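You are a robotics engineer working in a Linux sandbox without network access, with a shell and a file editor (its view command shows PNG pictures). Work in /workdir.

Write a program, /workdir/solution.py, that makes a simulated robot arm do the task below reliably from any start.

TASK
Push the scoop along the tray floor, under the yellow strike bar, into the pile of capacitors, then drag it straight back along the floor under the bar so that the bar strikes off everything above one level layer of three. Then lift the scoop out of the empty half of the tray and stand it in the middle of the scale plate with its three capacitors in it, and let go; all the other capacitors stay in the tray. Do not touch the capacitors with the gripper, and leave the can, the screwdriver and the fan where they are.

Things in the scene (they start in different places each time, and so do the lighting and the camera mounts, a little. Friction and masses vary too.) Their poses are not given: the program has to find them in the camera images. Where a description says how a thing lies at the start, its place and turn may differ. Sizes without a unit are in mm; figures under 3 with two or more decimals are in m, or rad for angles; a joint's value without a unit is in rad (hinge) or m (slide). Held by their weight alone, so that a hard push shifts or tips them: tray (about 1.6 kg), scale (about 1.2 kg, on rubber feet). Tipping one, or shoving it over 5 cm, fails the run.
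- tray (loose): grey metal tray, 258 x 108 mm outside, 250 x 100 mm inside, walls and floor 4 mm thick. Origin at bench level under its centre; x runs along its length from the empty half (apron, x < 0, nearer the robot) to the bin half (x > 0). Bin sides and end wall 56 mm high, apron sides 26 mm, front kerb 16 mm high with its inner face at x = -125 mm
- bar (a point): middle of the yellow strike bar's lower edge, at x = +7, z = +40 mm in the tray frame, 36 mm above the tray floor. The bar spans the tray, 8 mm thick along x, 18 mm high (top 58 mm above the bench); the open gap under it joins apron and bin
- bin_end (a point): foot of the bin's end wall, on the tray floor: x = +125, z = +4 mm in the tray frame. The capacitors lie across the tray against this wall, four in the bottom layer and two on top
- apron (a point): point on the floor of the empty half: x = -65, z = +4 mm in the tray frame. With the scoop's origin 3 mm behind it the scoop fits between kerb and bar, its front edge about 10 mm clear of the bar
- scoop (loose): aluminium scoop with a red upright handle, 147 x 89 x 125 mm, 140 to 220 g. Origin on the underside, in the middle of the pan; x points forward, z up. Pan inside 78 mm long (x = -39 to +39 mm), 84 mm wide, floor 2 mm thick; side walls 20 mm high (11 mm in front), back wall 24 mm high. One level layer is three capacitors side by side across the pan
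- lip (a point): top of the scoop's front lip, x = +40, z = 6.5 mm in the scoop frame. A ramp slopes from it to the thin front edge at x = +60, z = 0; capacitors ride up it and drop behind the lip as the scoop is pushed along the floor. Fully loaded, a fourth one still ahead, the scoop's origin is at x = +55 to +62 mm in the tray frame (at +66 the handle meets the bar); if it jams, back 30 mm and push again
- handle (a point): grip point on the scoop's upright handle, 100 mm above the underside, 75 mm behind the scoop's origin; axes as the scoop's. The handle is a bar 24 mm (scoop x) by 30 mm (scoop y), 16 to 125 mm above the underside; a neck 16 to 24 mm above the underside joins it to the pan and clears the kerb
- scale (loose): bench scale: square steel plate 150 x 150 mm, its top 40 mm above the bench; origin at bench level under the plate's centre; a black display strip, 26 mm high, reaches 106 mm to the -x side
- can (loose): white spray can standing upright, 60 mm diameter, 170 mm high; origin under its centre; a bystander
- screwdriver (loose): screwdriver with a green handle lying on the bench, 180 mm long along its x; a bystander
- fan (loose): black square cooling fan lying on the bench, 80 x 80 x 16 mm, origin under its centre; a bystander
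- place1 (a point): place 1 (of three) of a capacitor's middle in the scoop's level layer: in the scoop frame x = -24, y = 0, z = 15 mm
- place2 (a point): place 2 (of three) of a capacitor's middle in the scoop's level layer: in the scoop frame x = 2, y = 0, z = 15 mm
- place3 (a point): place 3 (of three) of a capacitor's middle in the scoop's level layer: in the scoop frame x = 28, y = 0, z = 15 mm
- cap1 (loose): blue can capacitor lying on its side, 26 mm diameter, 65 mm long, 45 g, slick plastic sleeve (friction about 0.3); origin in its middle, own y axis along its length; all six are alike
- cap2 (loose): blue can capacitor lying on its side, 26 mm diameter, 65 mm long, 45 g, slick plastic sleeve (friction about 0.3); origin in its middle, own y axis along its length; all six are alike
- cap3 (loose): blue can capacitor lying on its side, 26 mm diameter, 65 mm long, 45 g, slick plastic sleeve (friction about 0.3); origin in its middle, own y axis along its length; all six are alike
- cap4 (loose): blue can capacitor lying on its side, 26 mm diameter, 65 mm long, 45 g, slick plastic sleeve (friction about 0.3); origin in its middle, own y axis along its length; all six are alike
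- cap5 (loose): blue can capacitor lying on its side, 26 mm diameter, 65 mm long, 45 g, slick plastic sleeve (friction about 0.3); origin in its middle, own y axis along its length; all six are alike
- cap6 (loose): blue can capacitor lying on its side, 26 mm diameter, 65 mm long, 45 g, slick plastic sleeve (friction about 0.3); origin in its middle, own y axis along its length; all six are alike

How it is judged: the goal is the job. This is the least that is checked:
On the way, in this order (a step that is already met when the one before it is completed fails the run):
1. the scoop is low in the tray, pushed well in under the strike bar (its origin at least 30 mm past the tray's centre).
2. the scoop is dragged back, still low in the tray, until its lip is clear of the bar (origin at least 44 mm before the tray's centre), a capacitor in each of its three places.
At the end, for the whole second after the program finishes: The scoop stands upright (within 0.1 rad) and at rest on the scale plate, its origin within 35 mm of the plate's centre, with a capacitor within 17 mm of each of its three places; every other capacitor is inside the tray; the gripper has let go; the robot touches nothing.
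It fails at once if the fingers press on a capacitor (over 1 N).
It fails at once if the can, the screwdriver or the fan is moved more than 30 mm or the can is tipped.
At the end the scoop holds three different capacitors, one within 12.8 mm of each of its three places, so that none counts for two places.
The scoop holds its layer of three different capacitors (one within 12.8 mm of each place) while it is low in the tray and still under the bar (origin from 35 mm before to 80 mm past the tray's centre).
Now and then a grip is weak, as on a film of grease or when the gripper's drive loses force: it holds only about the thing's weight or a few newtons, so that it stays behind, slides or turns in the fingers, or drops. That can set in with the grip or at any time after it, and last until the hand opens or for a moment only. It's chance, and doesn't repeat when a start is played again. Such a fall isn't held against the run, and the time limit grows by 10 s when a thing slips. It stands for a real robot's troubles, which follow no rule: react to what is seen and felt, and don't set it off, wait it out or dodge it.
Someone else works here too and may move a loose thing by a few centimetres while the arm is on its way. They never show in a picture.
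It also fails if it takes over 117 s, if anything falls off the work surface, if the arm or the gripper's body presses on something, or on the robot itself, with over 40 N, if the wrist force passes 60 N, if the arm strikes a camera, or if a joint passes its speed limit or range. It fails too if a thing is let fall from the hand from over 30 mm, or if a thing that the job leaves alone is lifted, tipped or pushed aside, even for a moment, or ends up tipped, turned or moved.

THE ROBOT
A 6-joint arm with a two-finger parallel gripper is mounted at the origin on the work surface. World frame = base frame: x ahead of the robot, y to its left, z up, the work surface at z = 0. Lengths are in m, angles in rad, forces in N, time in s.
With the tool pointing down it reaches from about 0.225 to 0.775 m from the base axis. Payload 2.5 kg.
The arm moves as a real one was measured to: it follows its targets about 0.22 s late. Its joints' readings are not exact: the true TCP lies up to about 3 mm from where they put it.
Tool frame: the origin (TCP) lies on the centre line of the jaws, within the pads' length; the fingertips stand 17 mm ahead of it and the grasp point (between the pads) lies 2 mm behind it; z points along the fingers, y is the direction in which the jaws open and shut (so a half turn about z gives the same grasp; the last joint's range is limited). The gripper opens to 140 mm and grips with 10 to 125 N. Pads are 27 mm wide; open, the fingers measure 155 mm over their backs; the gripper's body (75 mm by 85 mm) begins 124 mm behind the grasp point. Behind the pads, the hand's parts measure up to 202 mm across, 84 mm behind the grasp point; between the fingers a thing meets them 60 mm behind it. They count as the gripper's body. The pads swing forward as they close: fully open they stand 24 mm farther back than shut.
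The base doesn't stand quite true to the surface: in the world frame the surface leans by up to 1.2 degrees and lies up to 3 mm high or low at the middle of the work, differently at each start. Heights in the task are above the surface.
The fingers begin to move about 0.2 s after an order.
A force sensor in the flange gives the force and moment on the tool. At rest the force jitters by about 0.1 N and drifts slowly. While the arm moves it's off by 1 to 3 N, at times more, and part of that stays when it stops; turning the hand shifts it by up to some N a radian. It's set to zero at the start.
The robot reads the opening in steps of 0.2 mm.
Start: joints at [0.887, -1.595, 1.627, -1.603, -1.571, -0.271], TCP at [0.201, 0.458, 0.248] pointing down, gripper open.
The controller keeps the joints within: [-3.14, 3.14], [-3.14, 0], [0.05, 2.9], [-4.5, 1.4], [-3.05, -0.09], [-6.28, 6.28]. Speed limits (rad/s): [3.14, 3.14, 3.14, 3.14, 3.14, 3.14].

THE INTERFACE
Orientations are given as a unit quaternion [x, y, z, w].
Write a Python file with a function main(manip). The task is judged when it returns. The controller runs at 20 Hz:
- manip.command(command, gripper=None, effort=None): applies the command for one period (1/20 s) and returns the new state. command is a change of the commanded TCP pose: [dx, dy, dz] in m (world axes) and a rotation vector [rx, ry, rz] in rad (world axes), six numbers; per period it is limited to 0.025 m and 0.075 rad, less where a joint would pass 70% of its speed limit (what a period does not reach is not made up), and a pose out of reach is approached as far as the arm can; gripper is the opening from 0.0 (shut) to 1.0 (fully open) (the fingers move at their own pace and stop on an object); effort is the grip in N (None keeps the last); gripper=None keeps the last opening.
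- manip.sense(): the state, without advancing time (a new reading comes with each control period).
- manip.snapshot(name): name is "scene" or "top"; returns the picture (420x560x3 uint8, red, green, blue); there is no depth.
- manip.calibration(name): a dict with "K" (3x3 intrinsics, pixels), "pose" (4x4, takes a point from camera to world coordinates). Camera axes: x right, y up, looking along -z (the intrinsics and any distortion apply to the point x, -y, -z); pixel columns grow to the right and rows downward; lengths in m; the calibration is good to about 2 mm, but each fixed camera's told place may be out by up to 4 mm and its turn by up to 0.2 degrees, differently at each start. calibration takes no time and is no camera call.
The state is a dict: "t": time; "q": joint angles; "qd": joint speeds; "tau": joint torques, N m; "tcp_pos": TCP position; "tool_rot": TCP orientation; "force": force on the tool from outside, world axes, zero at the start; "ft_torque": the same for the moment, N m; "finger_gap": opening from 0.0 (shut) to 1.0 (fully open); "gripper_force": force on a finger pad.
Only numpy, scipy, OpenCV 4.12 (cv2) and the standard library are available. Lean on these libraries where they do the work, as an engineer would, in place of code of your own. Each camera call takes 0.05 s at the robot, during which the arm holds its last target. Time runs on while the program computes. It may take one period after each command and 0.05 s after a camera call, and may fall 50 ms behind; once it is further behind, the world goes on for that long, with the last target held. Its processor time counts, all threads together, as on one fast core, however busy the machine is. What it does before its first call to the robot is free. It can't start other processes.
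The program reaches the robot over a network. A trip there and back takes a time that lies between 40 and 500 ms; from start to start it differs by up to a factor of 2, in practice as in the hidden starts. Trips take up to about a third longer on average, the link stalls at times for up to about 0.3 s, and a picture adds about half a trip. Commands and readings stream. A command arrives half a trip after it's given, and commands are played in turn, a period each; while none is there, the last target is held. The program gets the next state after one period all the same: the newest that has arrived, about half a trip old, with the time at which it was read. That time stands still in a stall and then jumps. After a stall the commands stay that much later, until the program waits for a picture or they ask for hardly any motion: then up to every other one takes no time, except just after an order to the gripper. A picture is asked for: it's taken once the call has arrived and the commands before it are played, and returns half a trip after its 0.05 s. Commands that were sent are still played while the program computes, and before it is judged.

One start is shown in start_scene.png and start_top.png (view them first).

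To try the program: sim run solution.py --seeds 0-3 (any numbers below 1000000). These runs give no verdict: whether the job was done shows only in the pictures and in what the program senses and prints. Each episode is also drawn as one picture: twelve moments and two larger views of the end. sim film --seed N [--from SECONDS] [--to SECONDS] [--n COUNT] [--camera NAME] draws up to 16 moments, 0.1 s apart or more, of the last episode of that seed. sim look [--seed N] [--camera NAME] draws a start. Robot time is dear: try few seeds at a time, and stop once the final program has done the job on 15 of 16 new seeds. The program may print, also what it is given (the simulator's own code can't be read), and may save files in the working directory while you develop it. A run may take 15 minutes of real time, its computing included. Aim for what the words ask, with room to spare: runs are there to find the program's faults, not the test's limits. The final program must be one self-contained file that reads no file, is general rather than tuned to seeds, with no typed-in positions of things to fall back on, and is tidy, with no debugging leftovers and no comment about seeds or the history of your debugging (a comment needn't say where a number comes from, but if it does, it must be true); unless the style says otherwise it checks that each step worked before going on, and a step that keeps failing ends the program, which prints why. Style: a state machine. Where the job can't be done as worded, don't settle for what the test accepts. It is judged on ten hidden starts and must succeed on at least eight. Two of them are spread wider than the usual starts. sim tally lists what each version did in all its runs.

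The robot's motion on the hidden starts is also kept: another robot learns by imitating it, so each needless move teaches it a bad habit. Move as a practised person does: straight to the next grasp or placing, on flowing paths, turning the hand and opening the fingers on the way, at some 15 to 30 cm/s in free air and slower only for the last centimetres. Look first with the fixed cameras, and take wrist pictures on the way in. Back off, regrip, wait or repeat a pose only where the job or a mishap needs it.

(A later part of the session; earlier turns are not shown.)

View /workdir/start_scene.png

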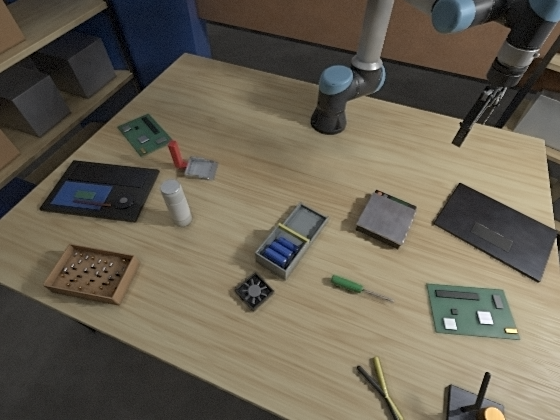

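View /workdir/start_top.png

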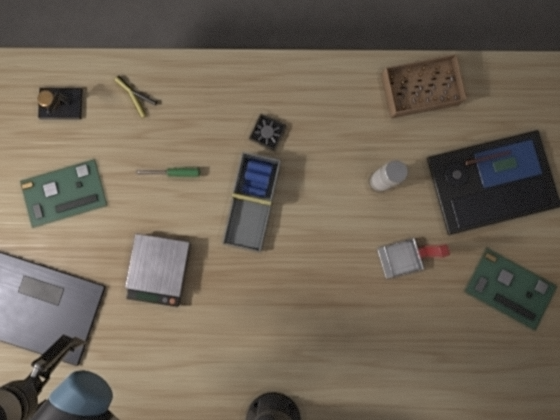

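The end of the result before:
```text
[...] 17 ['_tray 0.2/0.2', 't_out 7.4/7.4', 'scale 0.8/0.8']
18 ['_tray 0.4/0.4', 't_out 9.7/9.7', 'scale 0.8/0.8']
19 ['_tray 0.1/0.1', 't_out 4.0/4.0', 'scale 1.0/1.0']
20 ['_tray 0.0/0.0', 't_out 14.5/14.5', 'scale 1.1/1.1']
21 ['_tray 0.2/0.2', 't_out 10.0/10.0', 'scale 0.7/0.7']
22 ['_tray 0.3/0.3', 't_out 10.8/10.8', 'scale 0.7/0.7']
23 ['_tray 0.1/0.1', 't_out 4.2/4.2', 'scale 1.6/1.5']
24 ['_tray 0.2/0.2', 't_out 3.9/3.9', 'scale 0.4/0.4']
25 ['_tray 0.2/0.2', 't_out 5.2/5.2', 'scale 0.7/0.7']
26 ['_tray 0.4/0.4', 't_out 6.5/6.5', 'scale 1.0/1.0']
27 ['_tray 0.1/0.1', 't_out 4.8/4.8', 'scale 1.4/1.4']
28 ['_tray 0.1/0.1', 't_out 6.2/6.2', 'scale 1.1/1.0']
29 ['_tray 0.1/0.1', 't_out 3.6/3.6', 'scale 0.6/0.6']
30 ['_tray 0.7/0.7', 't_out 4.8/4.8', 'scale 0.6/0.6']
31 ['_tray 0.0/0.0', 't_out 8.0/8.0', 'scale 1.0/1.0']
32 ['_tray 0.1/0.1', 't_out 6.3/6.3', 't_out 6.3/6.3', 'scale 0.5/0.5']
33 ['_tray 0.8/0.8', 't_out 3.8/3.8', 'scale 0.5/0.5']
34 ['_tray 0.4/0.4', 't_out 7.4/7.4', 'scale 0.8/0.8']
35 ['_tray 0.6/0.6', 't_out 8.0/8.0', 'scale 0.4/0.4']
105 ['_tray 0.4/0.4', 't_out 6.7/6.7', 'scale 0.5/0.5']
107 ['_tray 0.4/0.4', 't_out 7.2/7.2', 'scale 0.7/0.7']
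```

```bash
cd /workdir && sed -e 's/a,b=O.track(M,vs,P),track(M,vs,P);.*/b=track(M,vs,P);e=[M.shift(b,track(M,vs,level(b[0,3]+r*np.cos(an),b[1,3]+r*np.sin(an),0,yaw_of(b)))) for r,an in zip(np.random.uniform(.015,.035,6),np.random.uniform(0,6.3,6))];o.append("%s %.1f"%(name[-5:],max(e)*1e3))/' t14.py > t15.py; python3 t15.py
```

```bash
cd /workdir && md5sum solution.py; sim run solution.py --seeds 200-207 | tee final2.log
```

```text
16 ['_tray 0.1', 't_out 0.0', 'scale 0.1']
17 ['_tray 0.0', 't_out 0.0', 'scale 0.0']
18 ['_tray 0.0', 't_out 0.0', 'scale 0.1']
19 ['_tray 0.0', 't_out 0.0', 'scale 0.0']
20 ['_tray 0.0', 't_out 0.0', 'scale 0.0']
21 ['_tray 0.0', 't_out 0.0', 'scale 0.0']
22 ['_tray 0.0', 't_out 0.0', 'scale 0.1']
23 ['_tray 0.0', 't_out 0.0', 'scale 0.0']
24 ['_tray 0.0', 't_out 0.0', 'scale 0.0']
25 ['_tray 0.0', 't_out 0.0', 'scale 0.0']
26 ['_tray 0.0', 't_out 0.0', 'scale 0.0']
27 ['_tray 0.0', 't_out 0.0', 'scale 0.1']
28 ['_tray 0.0', 't_out 0.0', 'scale 0.0']
29 ['_tray 0.0', 't_out 0.0', 'scale 0.0']
30 ['_tray 0.0', 't_out 0.0', 'scale 0.0']
31 ['_tray 0.0', 't_out 0.0', 'scale 0.0']
32 ['_tray 0.0', 't_out 0.0', 't_out 0.0', 'scale 0.0']
33 ['_tray 0.0', 't_out 0.0', 'scale 0.0']
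34 ['_tray 0.0', 't_out 0.0', 'scale 0.0']
35 ['_tray 0.0', 't_out 0.0', 'scale 0.0']
105 ['_tray 0.1', 't_out 0.0', 'scale 0.1']
107 ['_tray 0.0', 't_out 0.0', 'scale 0.0']
```

```text
917d610edc726e18c0d062d2043776bb  solution.py
seed 200: ran (32.13 s, 0.53 s of it while the program computed)
  peaks (forces smoothed over 0.04 s; joint_speed as a share of its limit): {'wrist_N': 18.54, 'joint_speed': 0.25}
  printed:
    The scoop stands on the scale with three capacitors.
seed 201: ran (26.4 s, 0.5 s of it while the program computed)
  peaks (forces smoothed over 0.04 s; joint_speed as a share of its limit): {'wrist_N': 14.46, 'joint_speed': 0.38}
  printed:
    The scoop stands on the scale with three capacitors.
seed 202: ran (25.63 s, 0.5 s of it while the program computed)
  peaks (forces smoothed over 0.04 s; joint_speed as a share of its limit): {'wrist_N': 18.87, 'joint_speed': 0.5}
  printed:
    The scoop stands on the scale with three capacitors.
seed 203: ran (30.39 s, 0.5 s of it while the program computed)
  peaks (forces smoothed over 0.04 s; joint_speed as a share of its limit): {'wrist_N': 15.24, 'joint_speed': 0.49}; upsets: ['scoop was moved 23 mm at 3.5 s']
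  printed:
    The scoop stands on the scale with three capacitors.
seed 204: ran (27.47 s, 0.57 s of it while the program computed)
  peaks (forces smoothed over 0.04 s; joint_speed as a share of its limit): {'wrist_N': 22.75, 'joint_speed': 0.42}
  printed:
    The scoop stands on the scale with three capacitors.
seed 205: ran (29.18 s, 0.47 s of it while the program computed)
  peaks (forces smoothed over 0.04 s; joint_speed as a share of its limit): {'wrist_N': 16.72, 'joint_speed': 0.52}; upsets: ['scoop was moved 21 mm at 4.2 s']
  printed:
    The scoop stands on the scale with three capacitors.
seed 206: ran (26.75 s, 0.47 s of it while the program computed)
  peaks (forces smoothed over 0.04 s; joint_speed as a share of its limit): {'wrist_N': 8.27, 'joint_speed': 0.46}; upsets: ['scoop was moved 22 mm at 3.2 s']
  printed:
    The scoop stands on the scale with three capacitors.
seed 207: ran (26.79 s, 0.48 s of it while the program computed)
  peaks (forces smoothed over 0.04 s; joint_speed as a share of its limit): {'wrist_N': 16.81, 'joint_speed': 0.38}; upsets: ['scoop was moved 16 mm at 2.0 s']
  printed:
    The scoop stands on the scale with three capacitors.
seed 200 drawn, picture: /workdir/pics/film_94_200.png
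seed 201 drawn, picture: /workdir/pics/film_94_201.png
seed 202 drawn, picture: /workdir/pics/film_94_202.png
seed 203 drawn, picture: /workdir/pics/film_94_203.png
seed 204 drawn, picture: /workdir/pics/film_94_204.png
seed 205 drawn, picture: /workdir/pics/film_94_205.png
seed 206 drawn, picture: /workdir/pics/film_94_206.png
seed 207 drawn, picture: /workdir/pics/film_94_207.png
8 run
```

```bash
cd /workdir && sim run solution.py --seeds 208-215 | tee final3.log; python3 - <<'P'
import cv2,numpy as np,glob,re
fs=re.findall(r'picture: (\S+)',open('/workdir/final2.log').read()+open('/workdir/final3.log').read())
for k in range(2):
    t=[]
    for f in fs[8*k:8*k+8]:
        im=cv2.imread(f)[675:,600:][110:350,90:510].copy(); im=cv2.resize(im,None,fx=1.5,fy=1.5,interpolation=cv2.INTER_CUBIC)
        cv2.putText(im,f[-7:-4],(5,25),0,.8,(0,255,255),2); t.append(im)
    cv2.imwrite(f'/workdir/pics/ends{k}.png',np.vstack([np.hstack(t[i:i+2]) for i in range(0,8,2)]))
P
```

View /workdir/pics/ends0.png

View /workdir/pics/ends1.png

```text
seed 208: ran (27.58 s, 0.72 s of it while the program computed)
  peaks (forces smoothed over 0.04 s; joint_speed as a share of its limit): {'wrist_N': 15.71, 'joint_speed': 0.41}
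  printed:
    The scoop stands on the scale with three capacitors.
seed 209: ran (26.55 s, 0.51 s of it while the program computed)
  peaks (forces smoothed over 0.04 s; joint_speed as a share of its limit): {'wrist_N': 15.0, 'joint_speed': 0.31}
  printed:
    The scoop stands on the scale with three capacitors.
seed 210: ran (34.04 s, 0.74 s of it while the program computed)
  peaks (forces smoothed over 0.04 s; joint_speed as a share of its limit): {'wrist_N': 17.42, 'joint_speed': 0.46}; upsets: ['scoop was moved 23 mm at 4.3 s']
  printed:
    The scoop stands on the scale with three capacitors.
seed 211: ran (26.82 s, 0.5 s of it while the program computed)
  peaks (forces smoothed over 0.04 s; joint_speed as a share of its limit): {'wrist_N': 18.99, 'joint_speed': 0.29}; upsets: ['scoop was moved 22 mm at 3.1 s']
  printed:
    The scoop stands on the scale with three capacitors.
seed 212: ran (26.72 s, 0.49 s of it while the program computed)
  peaks (forces smoothed over 0.04 s; joint_speed as a share of its limit): {'wrist_N': 21.72, 'joint_speed': 0.42}
  printed:
    The scoop stands on the scale with three capacitors.
seed 213: ran (29.6 s, 0.56 s of it while the program computed)
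  peaks (forces smoothed over 0.04 s; joint_speed as a share of its limit): {'wrist_N': 8.25, 'joint_speed': 0.44}
  printed:
    The scoop stands on the scale with three capacitors.
seed 214: ran (25.97 s, 0.48 s of it while the program computed)
  peaks (forces smoothed over 0.04 s; joint_speed as a share of its limit): {'wrist_N': 12.52, 'joint_speed': 0.49}; upsets: ['scoop was moved 24 mm at 2.2 s']
  printed:
    The scoop stands on the scale with three capacitors.
seed 215: ran (30.91 s, 0.49 s of it while the program computed)
  peaks (forces smoothed over 0.04 s; joint_speed as a share of its limit): {'wrist_N': 15.57, 'joint_speed': 0.49}; upsets: ['scoop was moved 25 mm at 4.6 s']
  printed:
    The scoop stands on the scale with three capacitors.
seed 208 drawn, picture: /workdir/pics/film_102_208.png
seed 209 drawn, picture: /workdir/pics/film_102_209.png
seed 210 drawn, picture: /workdir/pics/film_102_210.png
seed 211 drawn, picture: /workdir/pics/film_102_211.png
seed 212 drawn, picture: /workdir/pics/film_102_212.png
seed 213 drawn, picture: /workdir/pics/film_102_213.png
seed 214 drawn, picture: /workdir/pics/film_102_214.png
seed 215 drawn, picture: /workdir/pics/film_102_215.png
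8 run
```

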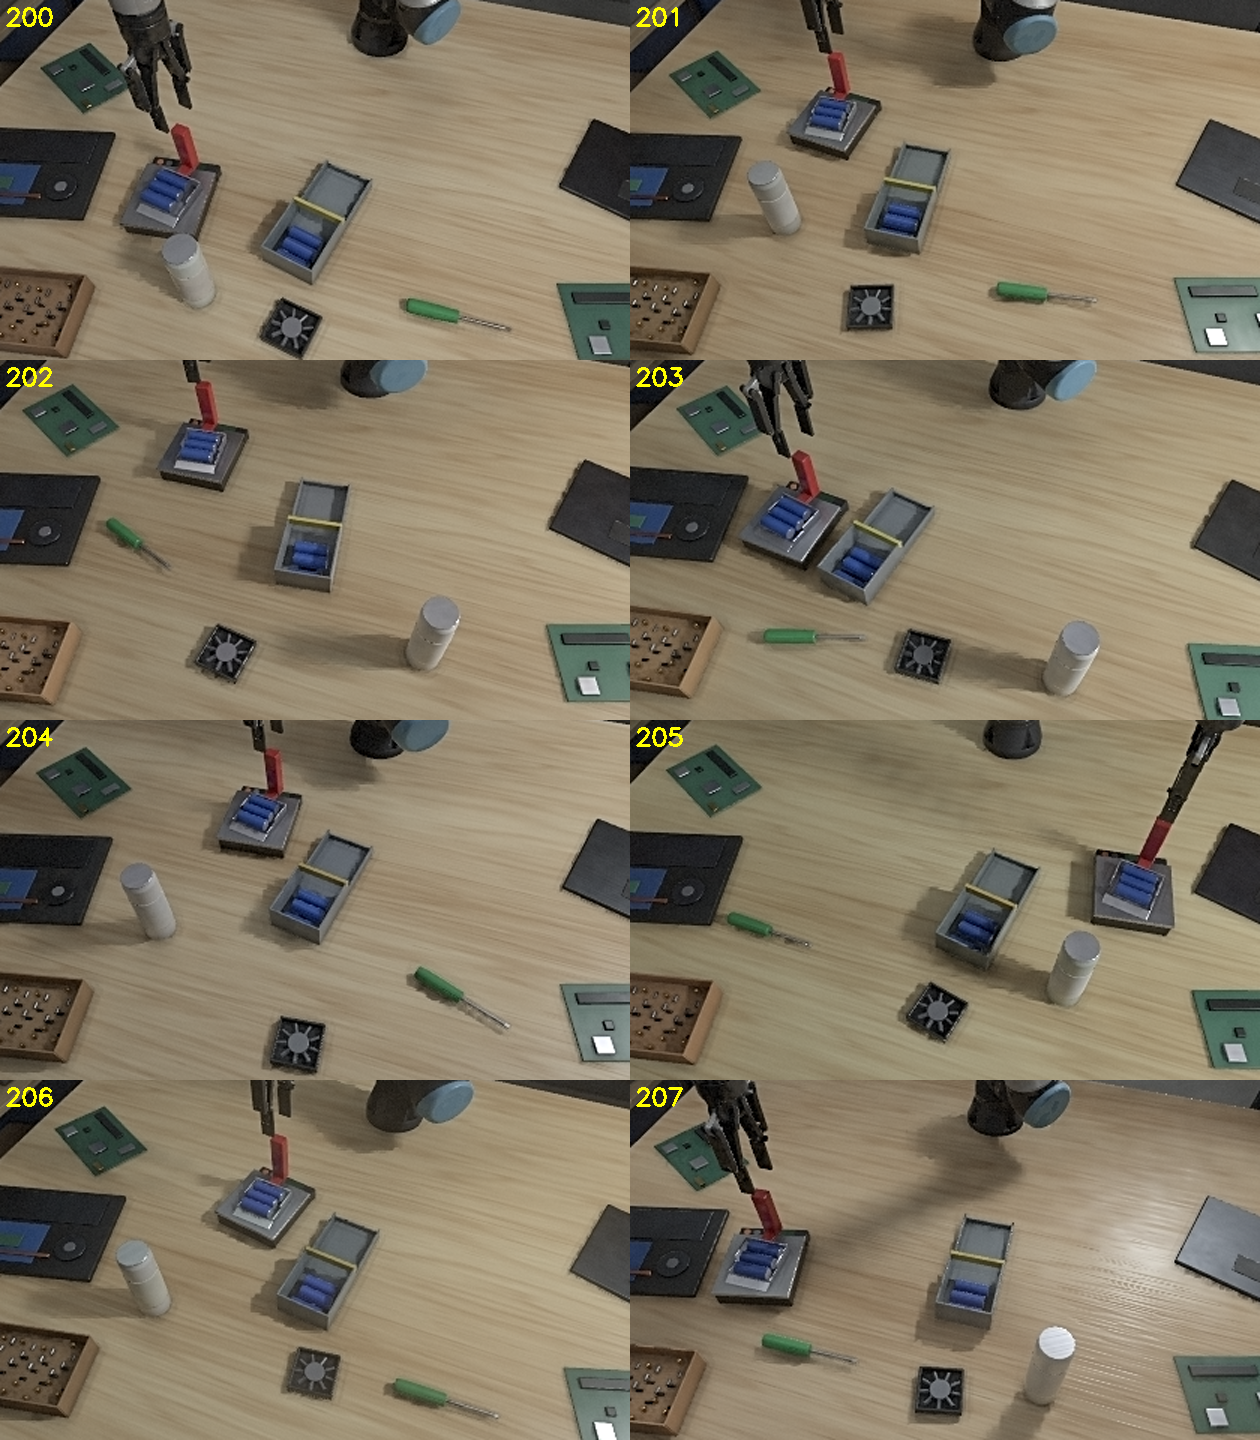

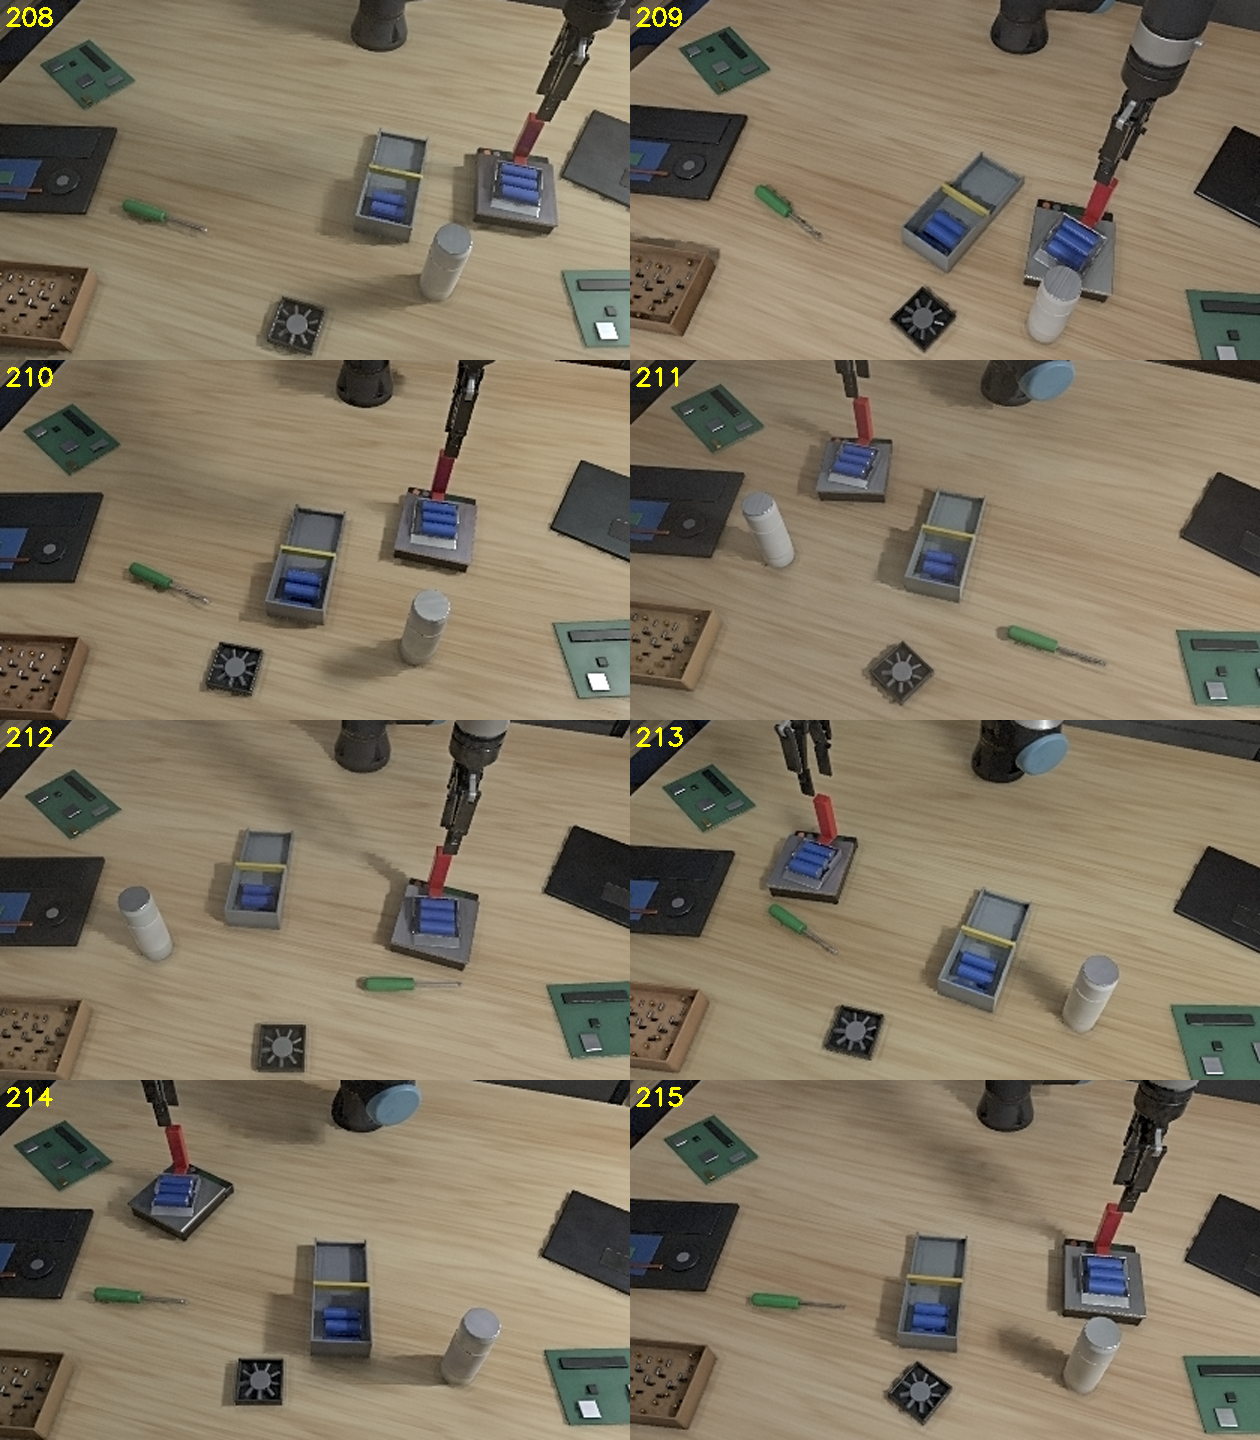

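```bash
cd /workdir && sim film --seed 206 --from 12 --to 18.6 --n 12; sim film --seed 213 --from 14.5 --to 21.1 --n 12; sim tally | tail -25; md5sum solution.py; grep -nE 'note|seed|open\(|pickle' solution.py; wc -l solution.py
```

```text
picture: /workdir/pics/part_4_206.png
picture: /workdir/pics/part_5_213.png
versions 1-4: 24 runs
version 5, dev.py: 6 runs, on seeds 3-8; peak wrist force 17 N, highest fall 6 mm, largest shift of a thing to be left alone 0 mm
version 6, dev.py: 3 runs, on seeds 3-5; peak wrist force 60 N, highest fall 0 mm, largest shift of a thing to be left alone 0 mm
version 7, dev.py: 2 runs, on seeds 4-5; peak wrist force 55 N, highest fall 0 mm, largest shift of a thing to be left alone 0 mm
version 8, dev.py: 8 runs, on seeds 9-16; peak wrist force 20 N, highest fall 7 mm, largest shift of a thing to be left alone 0 mm
version 9, dev.py: 8 runs, on seeds 16-23; peak wrist force 20 N, highest fall 8 mm, largest shift of a thing to be left alone 0 mm
version 10, dev.py: 6 runs, on seeds 3-8; peak wrist force 61 N, highest fall 46 mm, largest shift of a thing to be left alone 0 mm
version 11, dev.py: 3 runs, on seeds 0-2; peak wrist force 36 N, highest fall 10 mm, largest shift of a thing to be left alone 30 mm
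version 12, dev.py: 12 runs, on seeds 24-35; peak wrist force 18 N, highest fall 8 mm, largest shift of a thing to be left alone 0 mm
version 13, dev.py: 3 runs, on seeds 35,105,107; peak wrist force 18 N, highest fall 8 mm, largest shift of a thing to be left alone 0 mm
version 14, dev.py: 3 runs, on seeds 30-32; peak wrist force 20 N, highest fall 6 mm, largest shift of a thing to be left alone 0 mm
version 15, solution.py: 8 runs, on seeds 100-107; peak wrist force 24 N, highest fall 23 mm, largest shift of a thing to be left alone 0 mm
version 16, solution.py as it stands: 16 runs, on seeds 200-215; peak wrist force 23 N, highest fall 8 mm, largest shift of a thing to be left alone 0 mm
917d610edc726e18c0d062d2043776bb  solution.py
1058 solution.py
```

View /workdir/pics/part_4_206.png

View /workdir/pics/part_5_213.png

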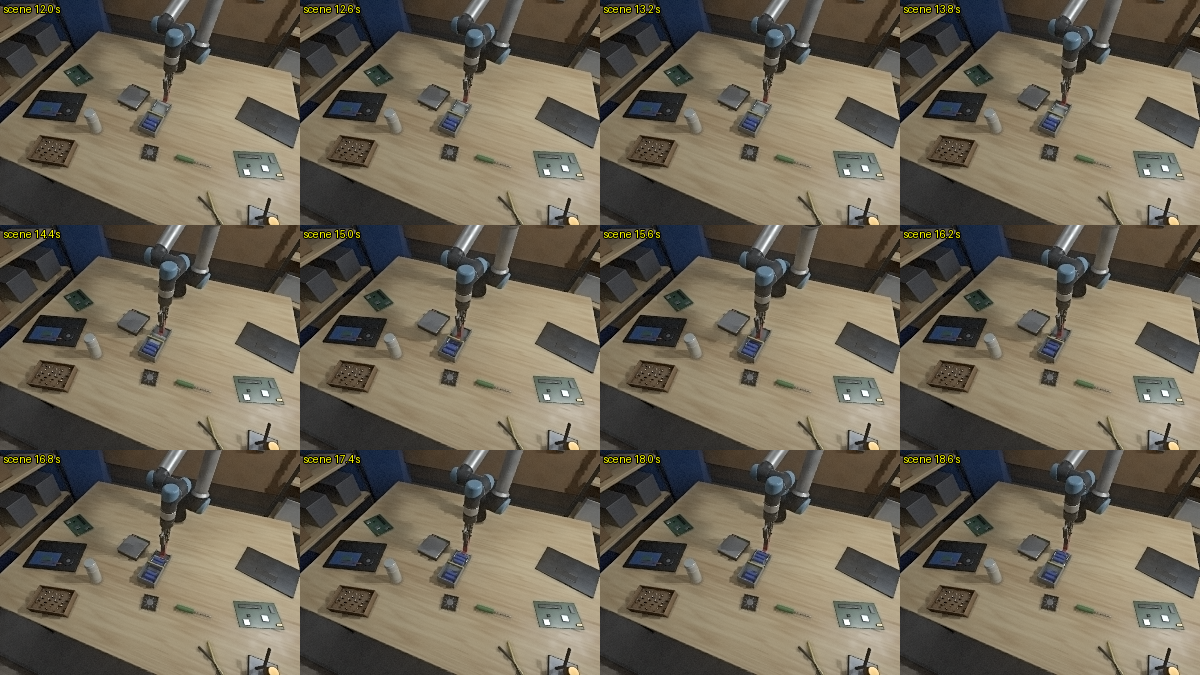

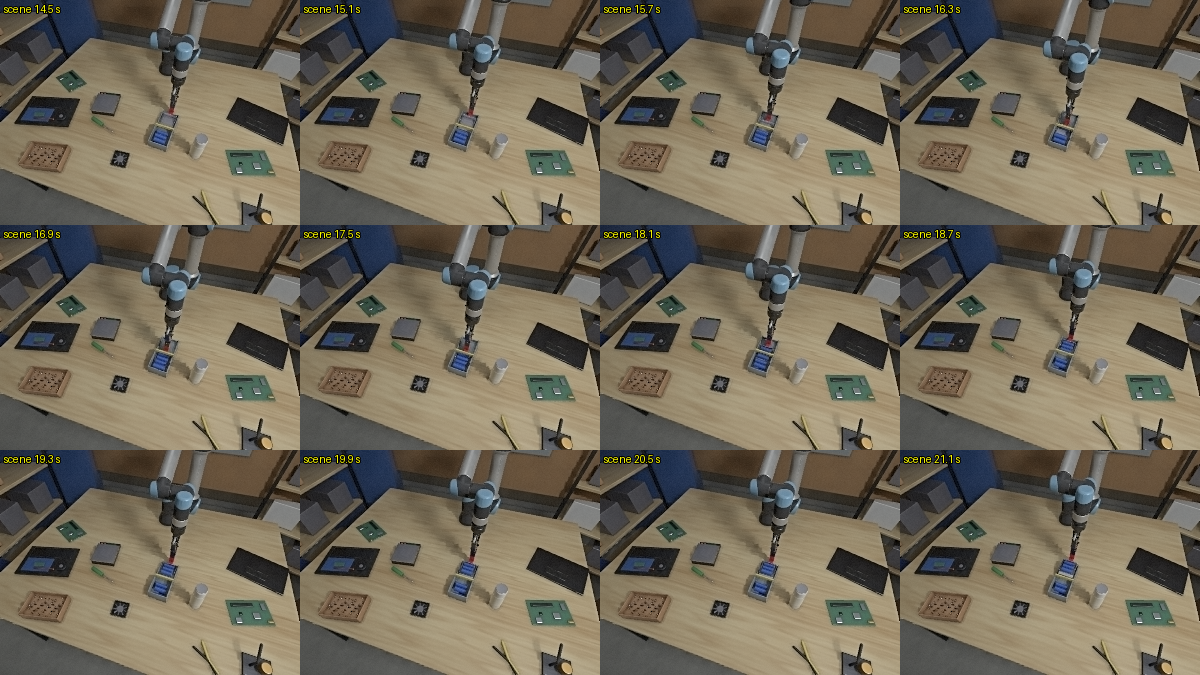

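```bash
cd /workdir && ls -t pics/film_*_[012].png | head -3; python3 - <<'P'
import pickle,cv2,numpy as np,glob,os
rows=[]
for s in (0,1,2):
    L=pickle.load(open(f'data/run{s}.pkl','rb'))
    print(s,[(round(t,1),a[0]) for t,g,a in L['notes'] if g=='STATE'],[round(a[1]*1e3) for t,g,a in L['notes'] if g=='shoved'])
    f=max(glob.glob(f'pics/film_*_{s}.png'),key=os.path.getmtime)
    a=cv2.resize(L['img'][1][1][...,::-1],(600,450));b=cv2.imread(f)[675:,600:]
    rows.append(np.hstack([a,b]))
cv2.imwrite('pics/z.png',np.vstack(rows))
P
```

View /workdir/pics/z.png

```text
pics/film_60_2.png
pics/film_60_1.png
pics/film_60_0.png
0 [(0.0, 'survey_bench'), (1.1, 'approach'), (4.8, 'check_scoop'), (5.5, 'descend'), (6.5, 'grasp'), (7.1, 'carry_to_tray'), (10.0, 'lower_into_tray'), (13.3, 'push'), (15.8, 'back_off'), (18.1, 'push'), (21.1, 'back_off'), (23.2, 'push'), (25.3, 'back_off'), (27.3, 'push'), (29.3, 'back_off'), (31.4, 'push'), (33.3, 'back_off')] [13, 21, 25, 30, 35]
1 [(0.0, 'survey_bench'), (0.9, 'approach'), (2.8, 'check_scoop'), (3.3, 'descend'), (4.3, 'grasp'), (4.9, 'carry_to_tray'), (8.1, 'lower_into_tray'), (10.8, 'push'), (13.4, 'back_off'), (15.4, 'push'), (18.9, 'drag_back'), (20.9, 'lift_out'), (22.4, 'carry_to_tray'), (24.7, 'lower_into_tray'), (27.5, 'push'), (32.4, 'drag_back'), (34.4, 'lift_out'), (35.9, 'carry_to_tray'), (38.2, 'lower_into_tray'), (40.9, 'push'), (45.8, 'drag_back'), (47.8, 'lift_out'), (49.3, 'carry_to_tray'), (51.6, 'lower_into_tray'), (53.9, 'push'), (58.8, 'drag_back'), (60.8, 'lift_out'), (62.3, 'carry_to_tray'), (64.6, 'lower_into_tray')] [16]
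2 [(0.0, 'survey_bench'), (0.9, 'approach'), (4.5, 'check_scoop'), (5.1, 'descend'), (6.2, 'grasp'), (6.8, 'carry_to_tray'), (7.9, 'relocate'), (11.7, 'approach'), (13.8, 'check_scoop'), (14.4, 'descend'), (15.4, 'grasp'), (15.9, 'carry_to_tray'), (19.0, 'lower_into_tray'), (21.1, 'push'), (23.7, 'back_off'), (25.7, 'push'), (28.5, 'drag_back'), (30.4, 'lift_out'), (32.0, 'carry_to_scale'), (34.8, 'place'), (38.6, 'verify')] [15]
```

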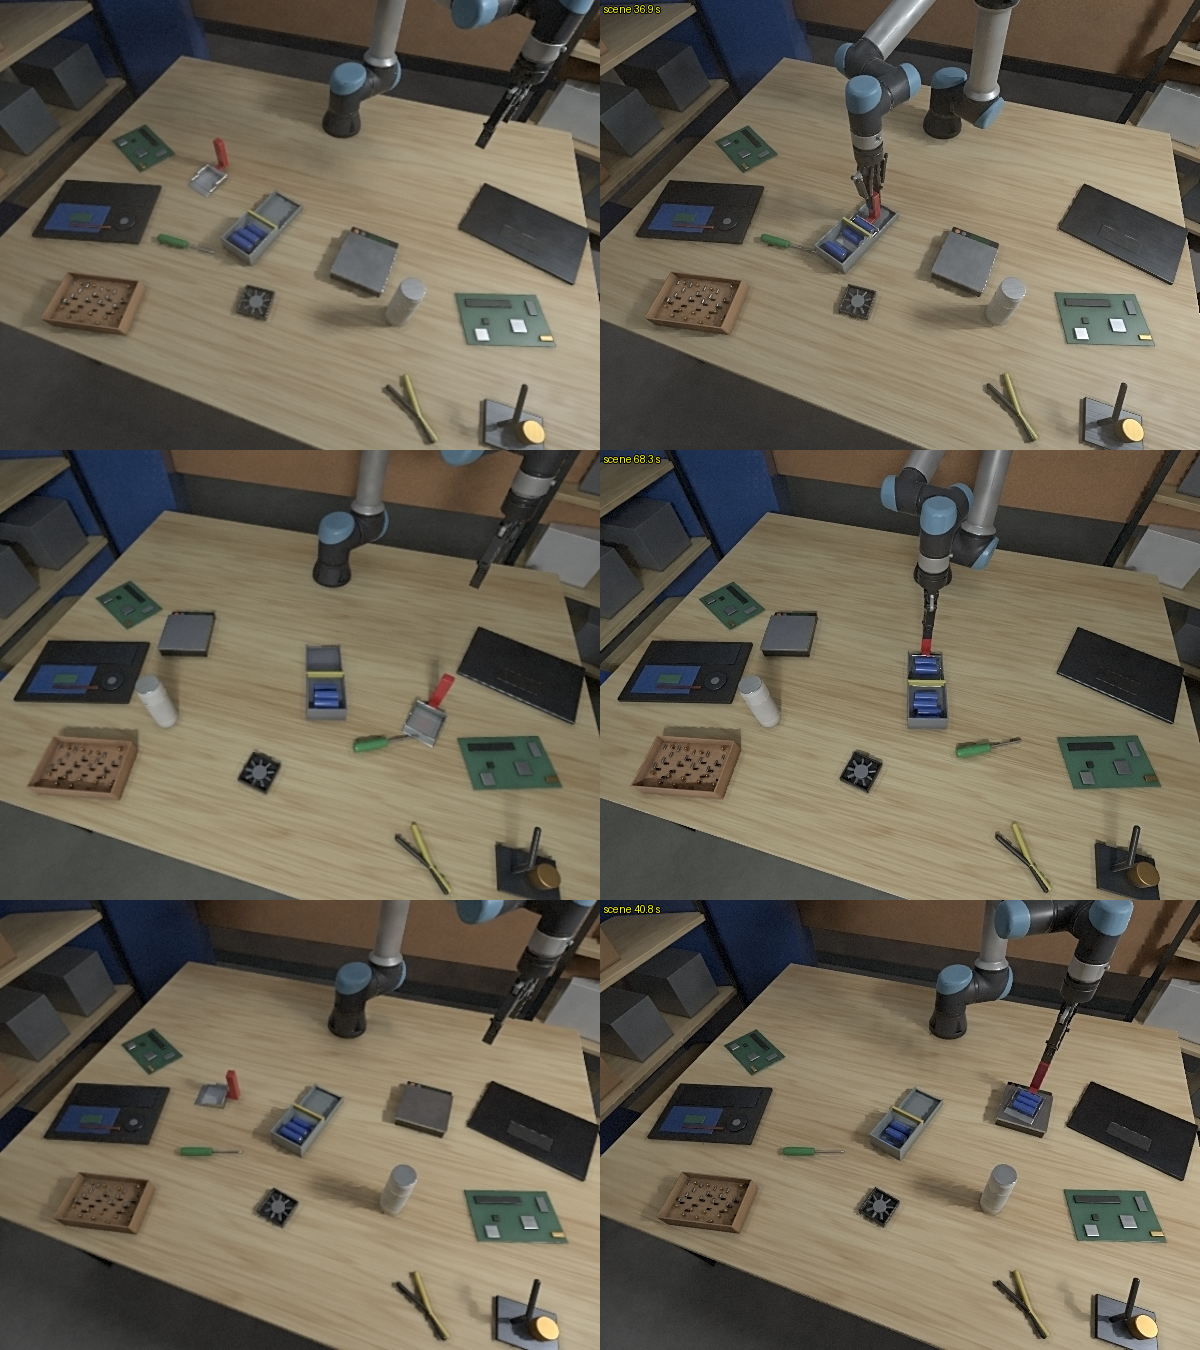

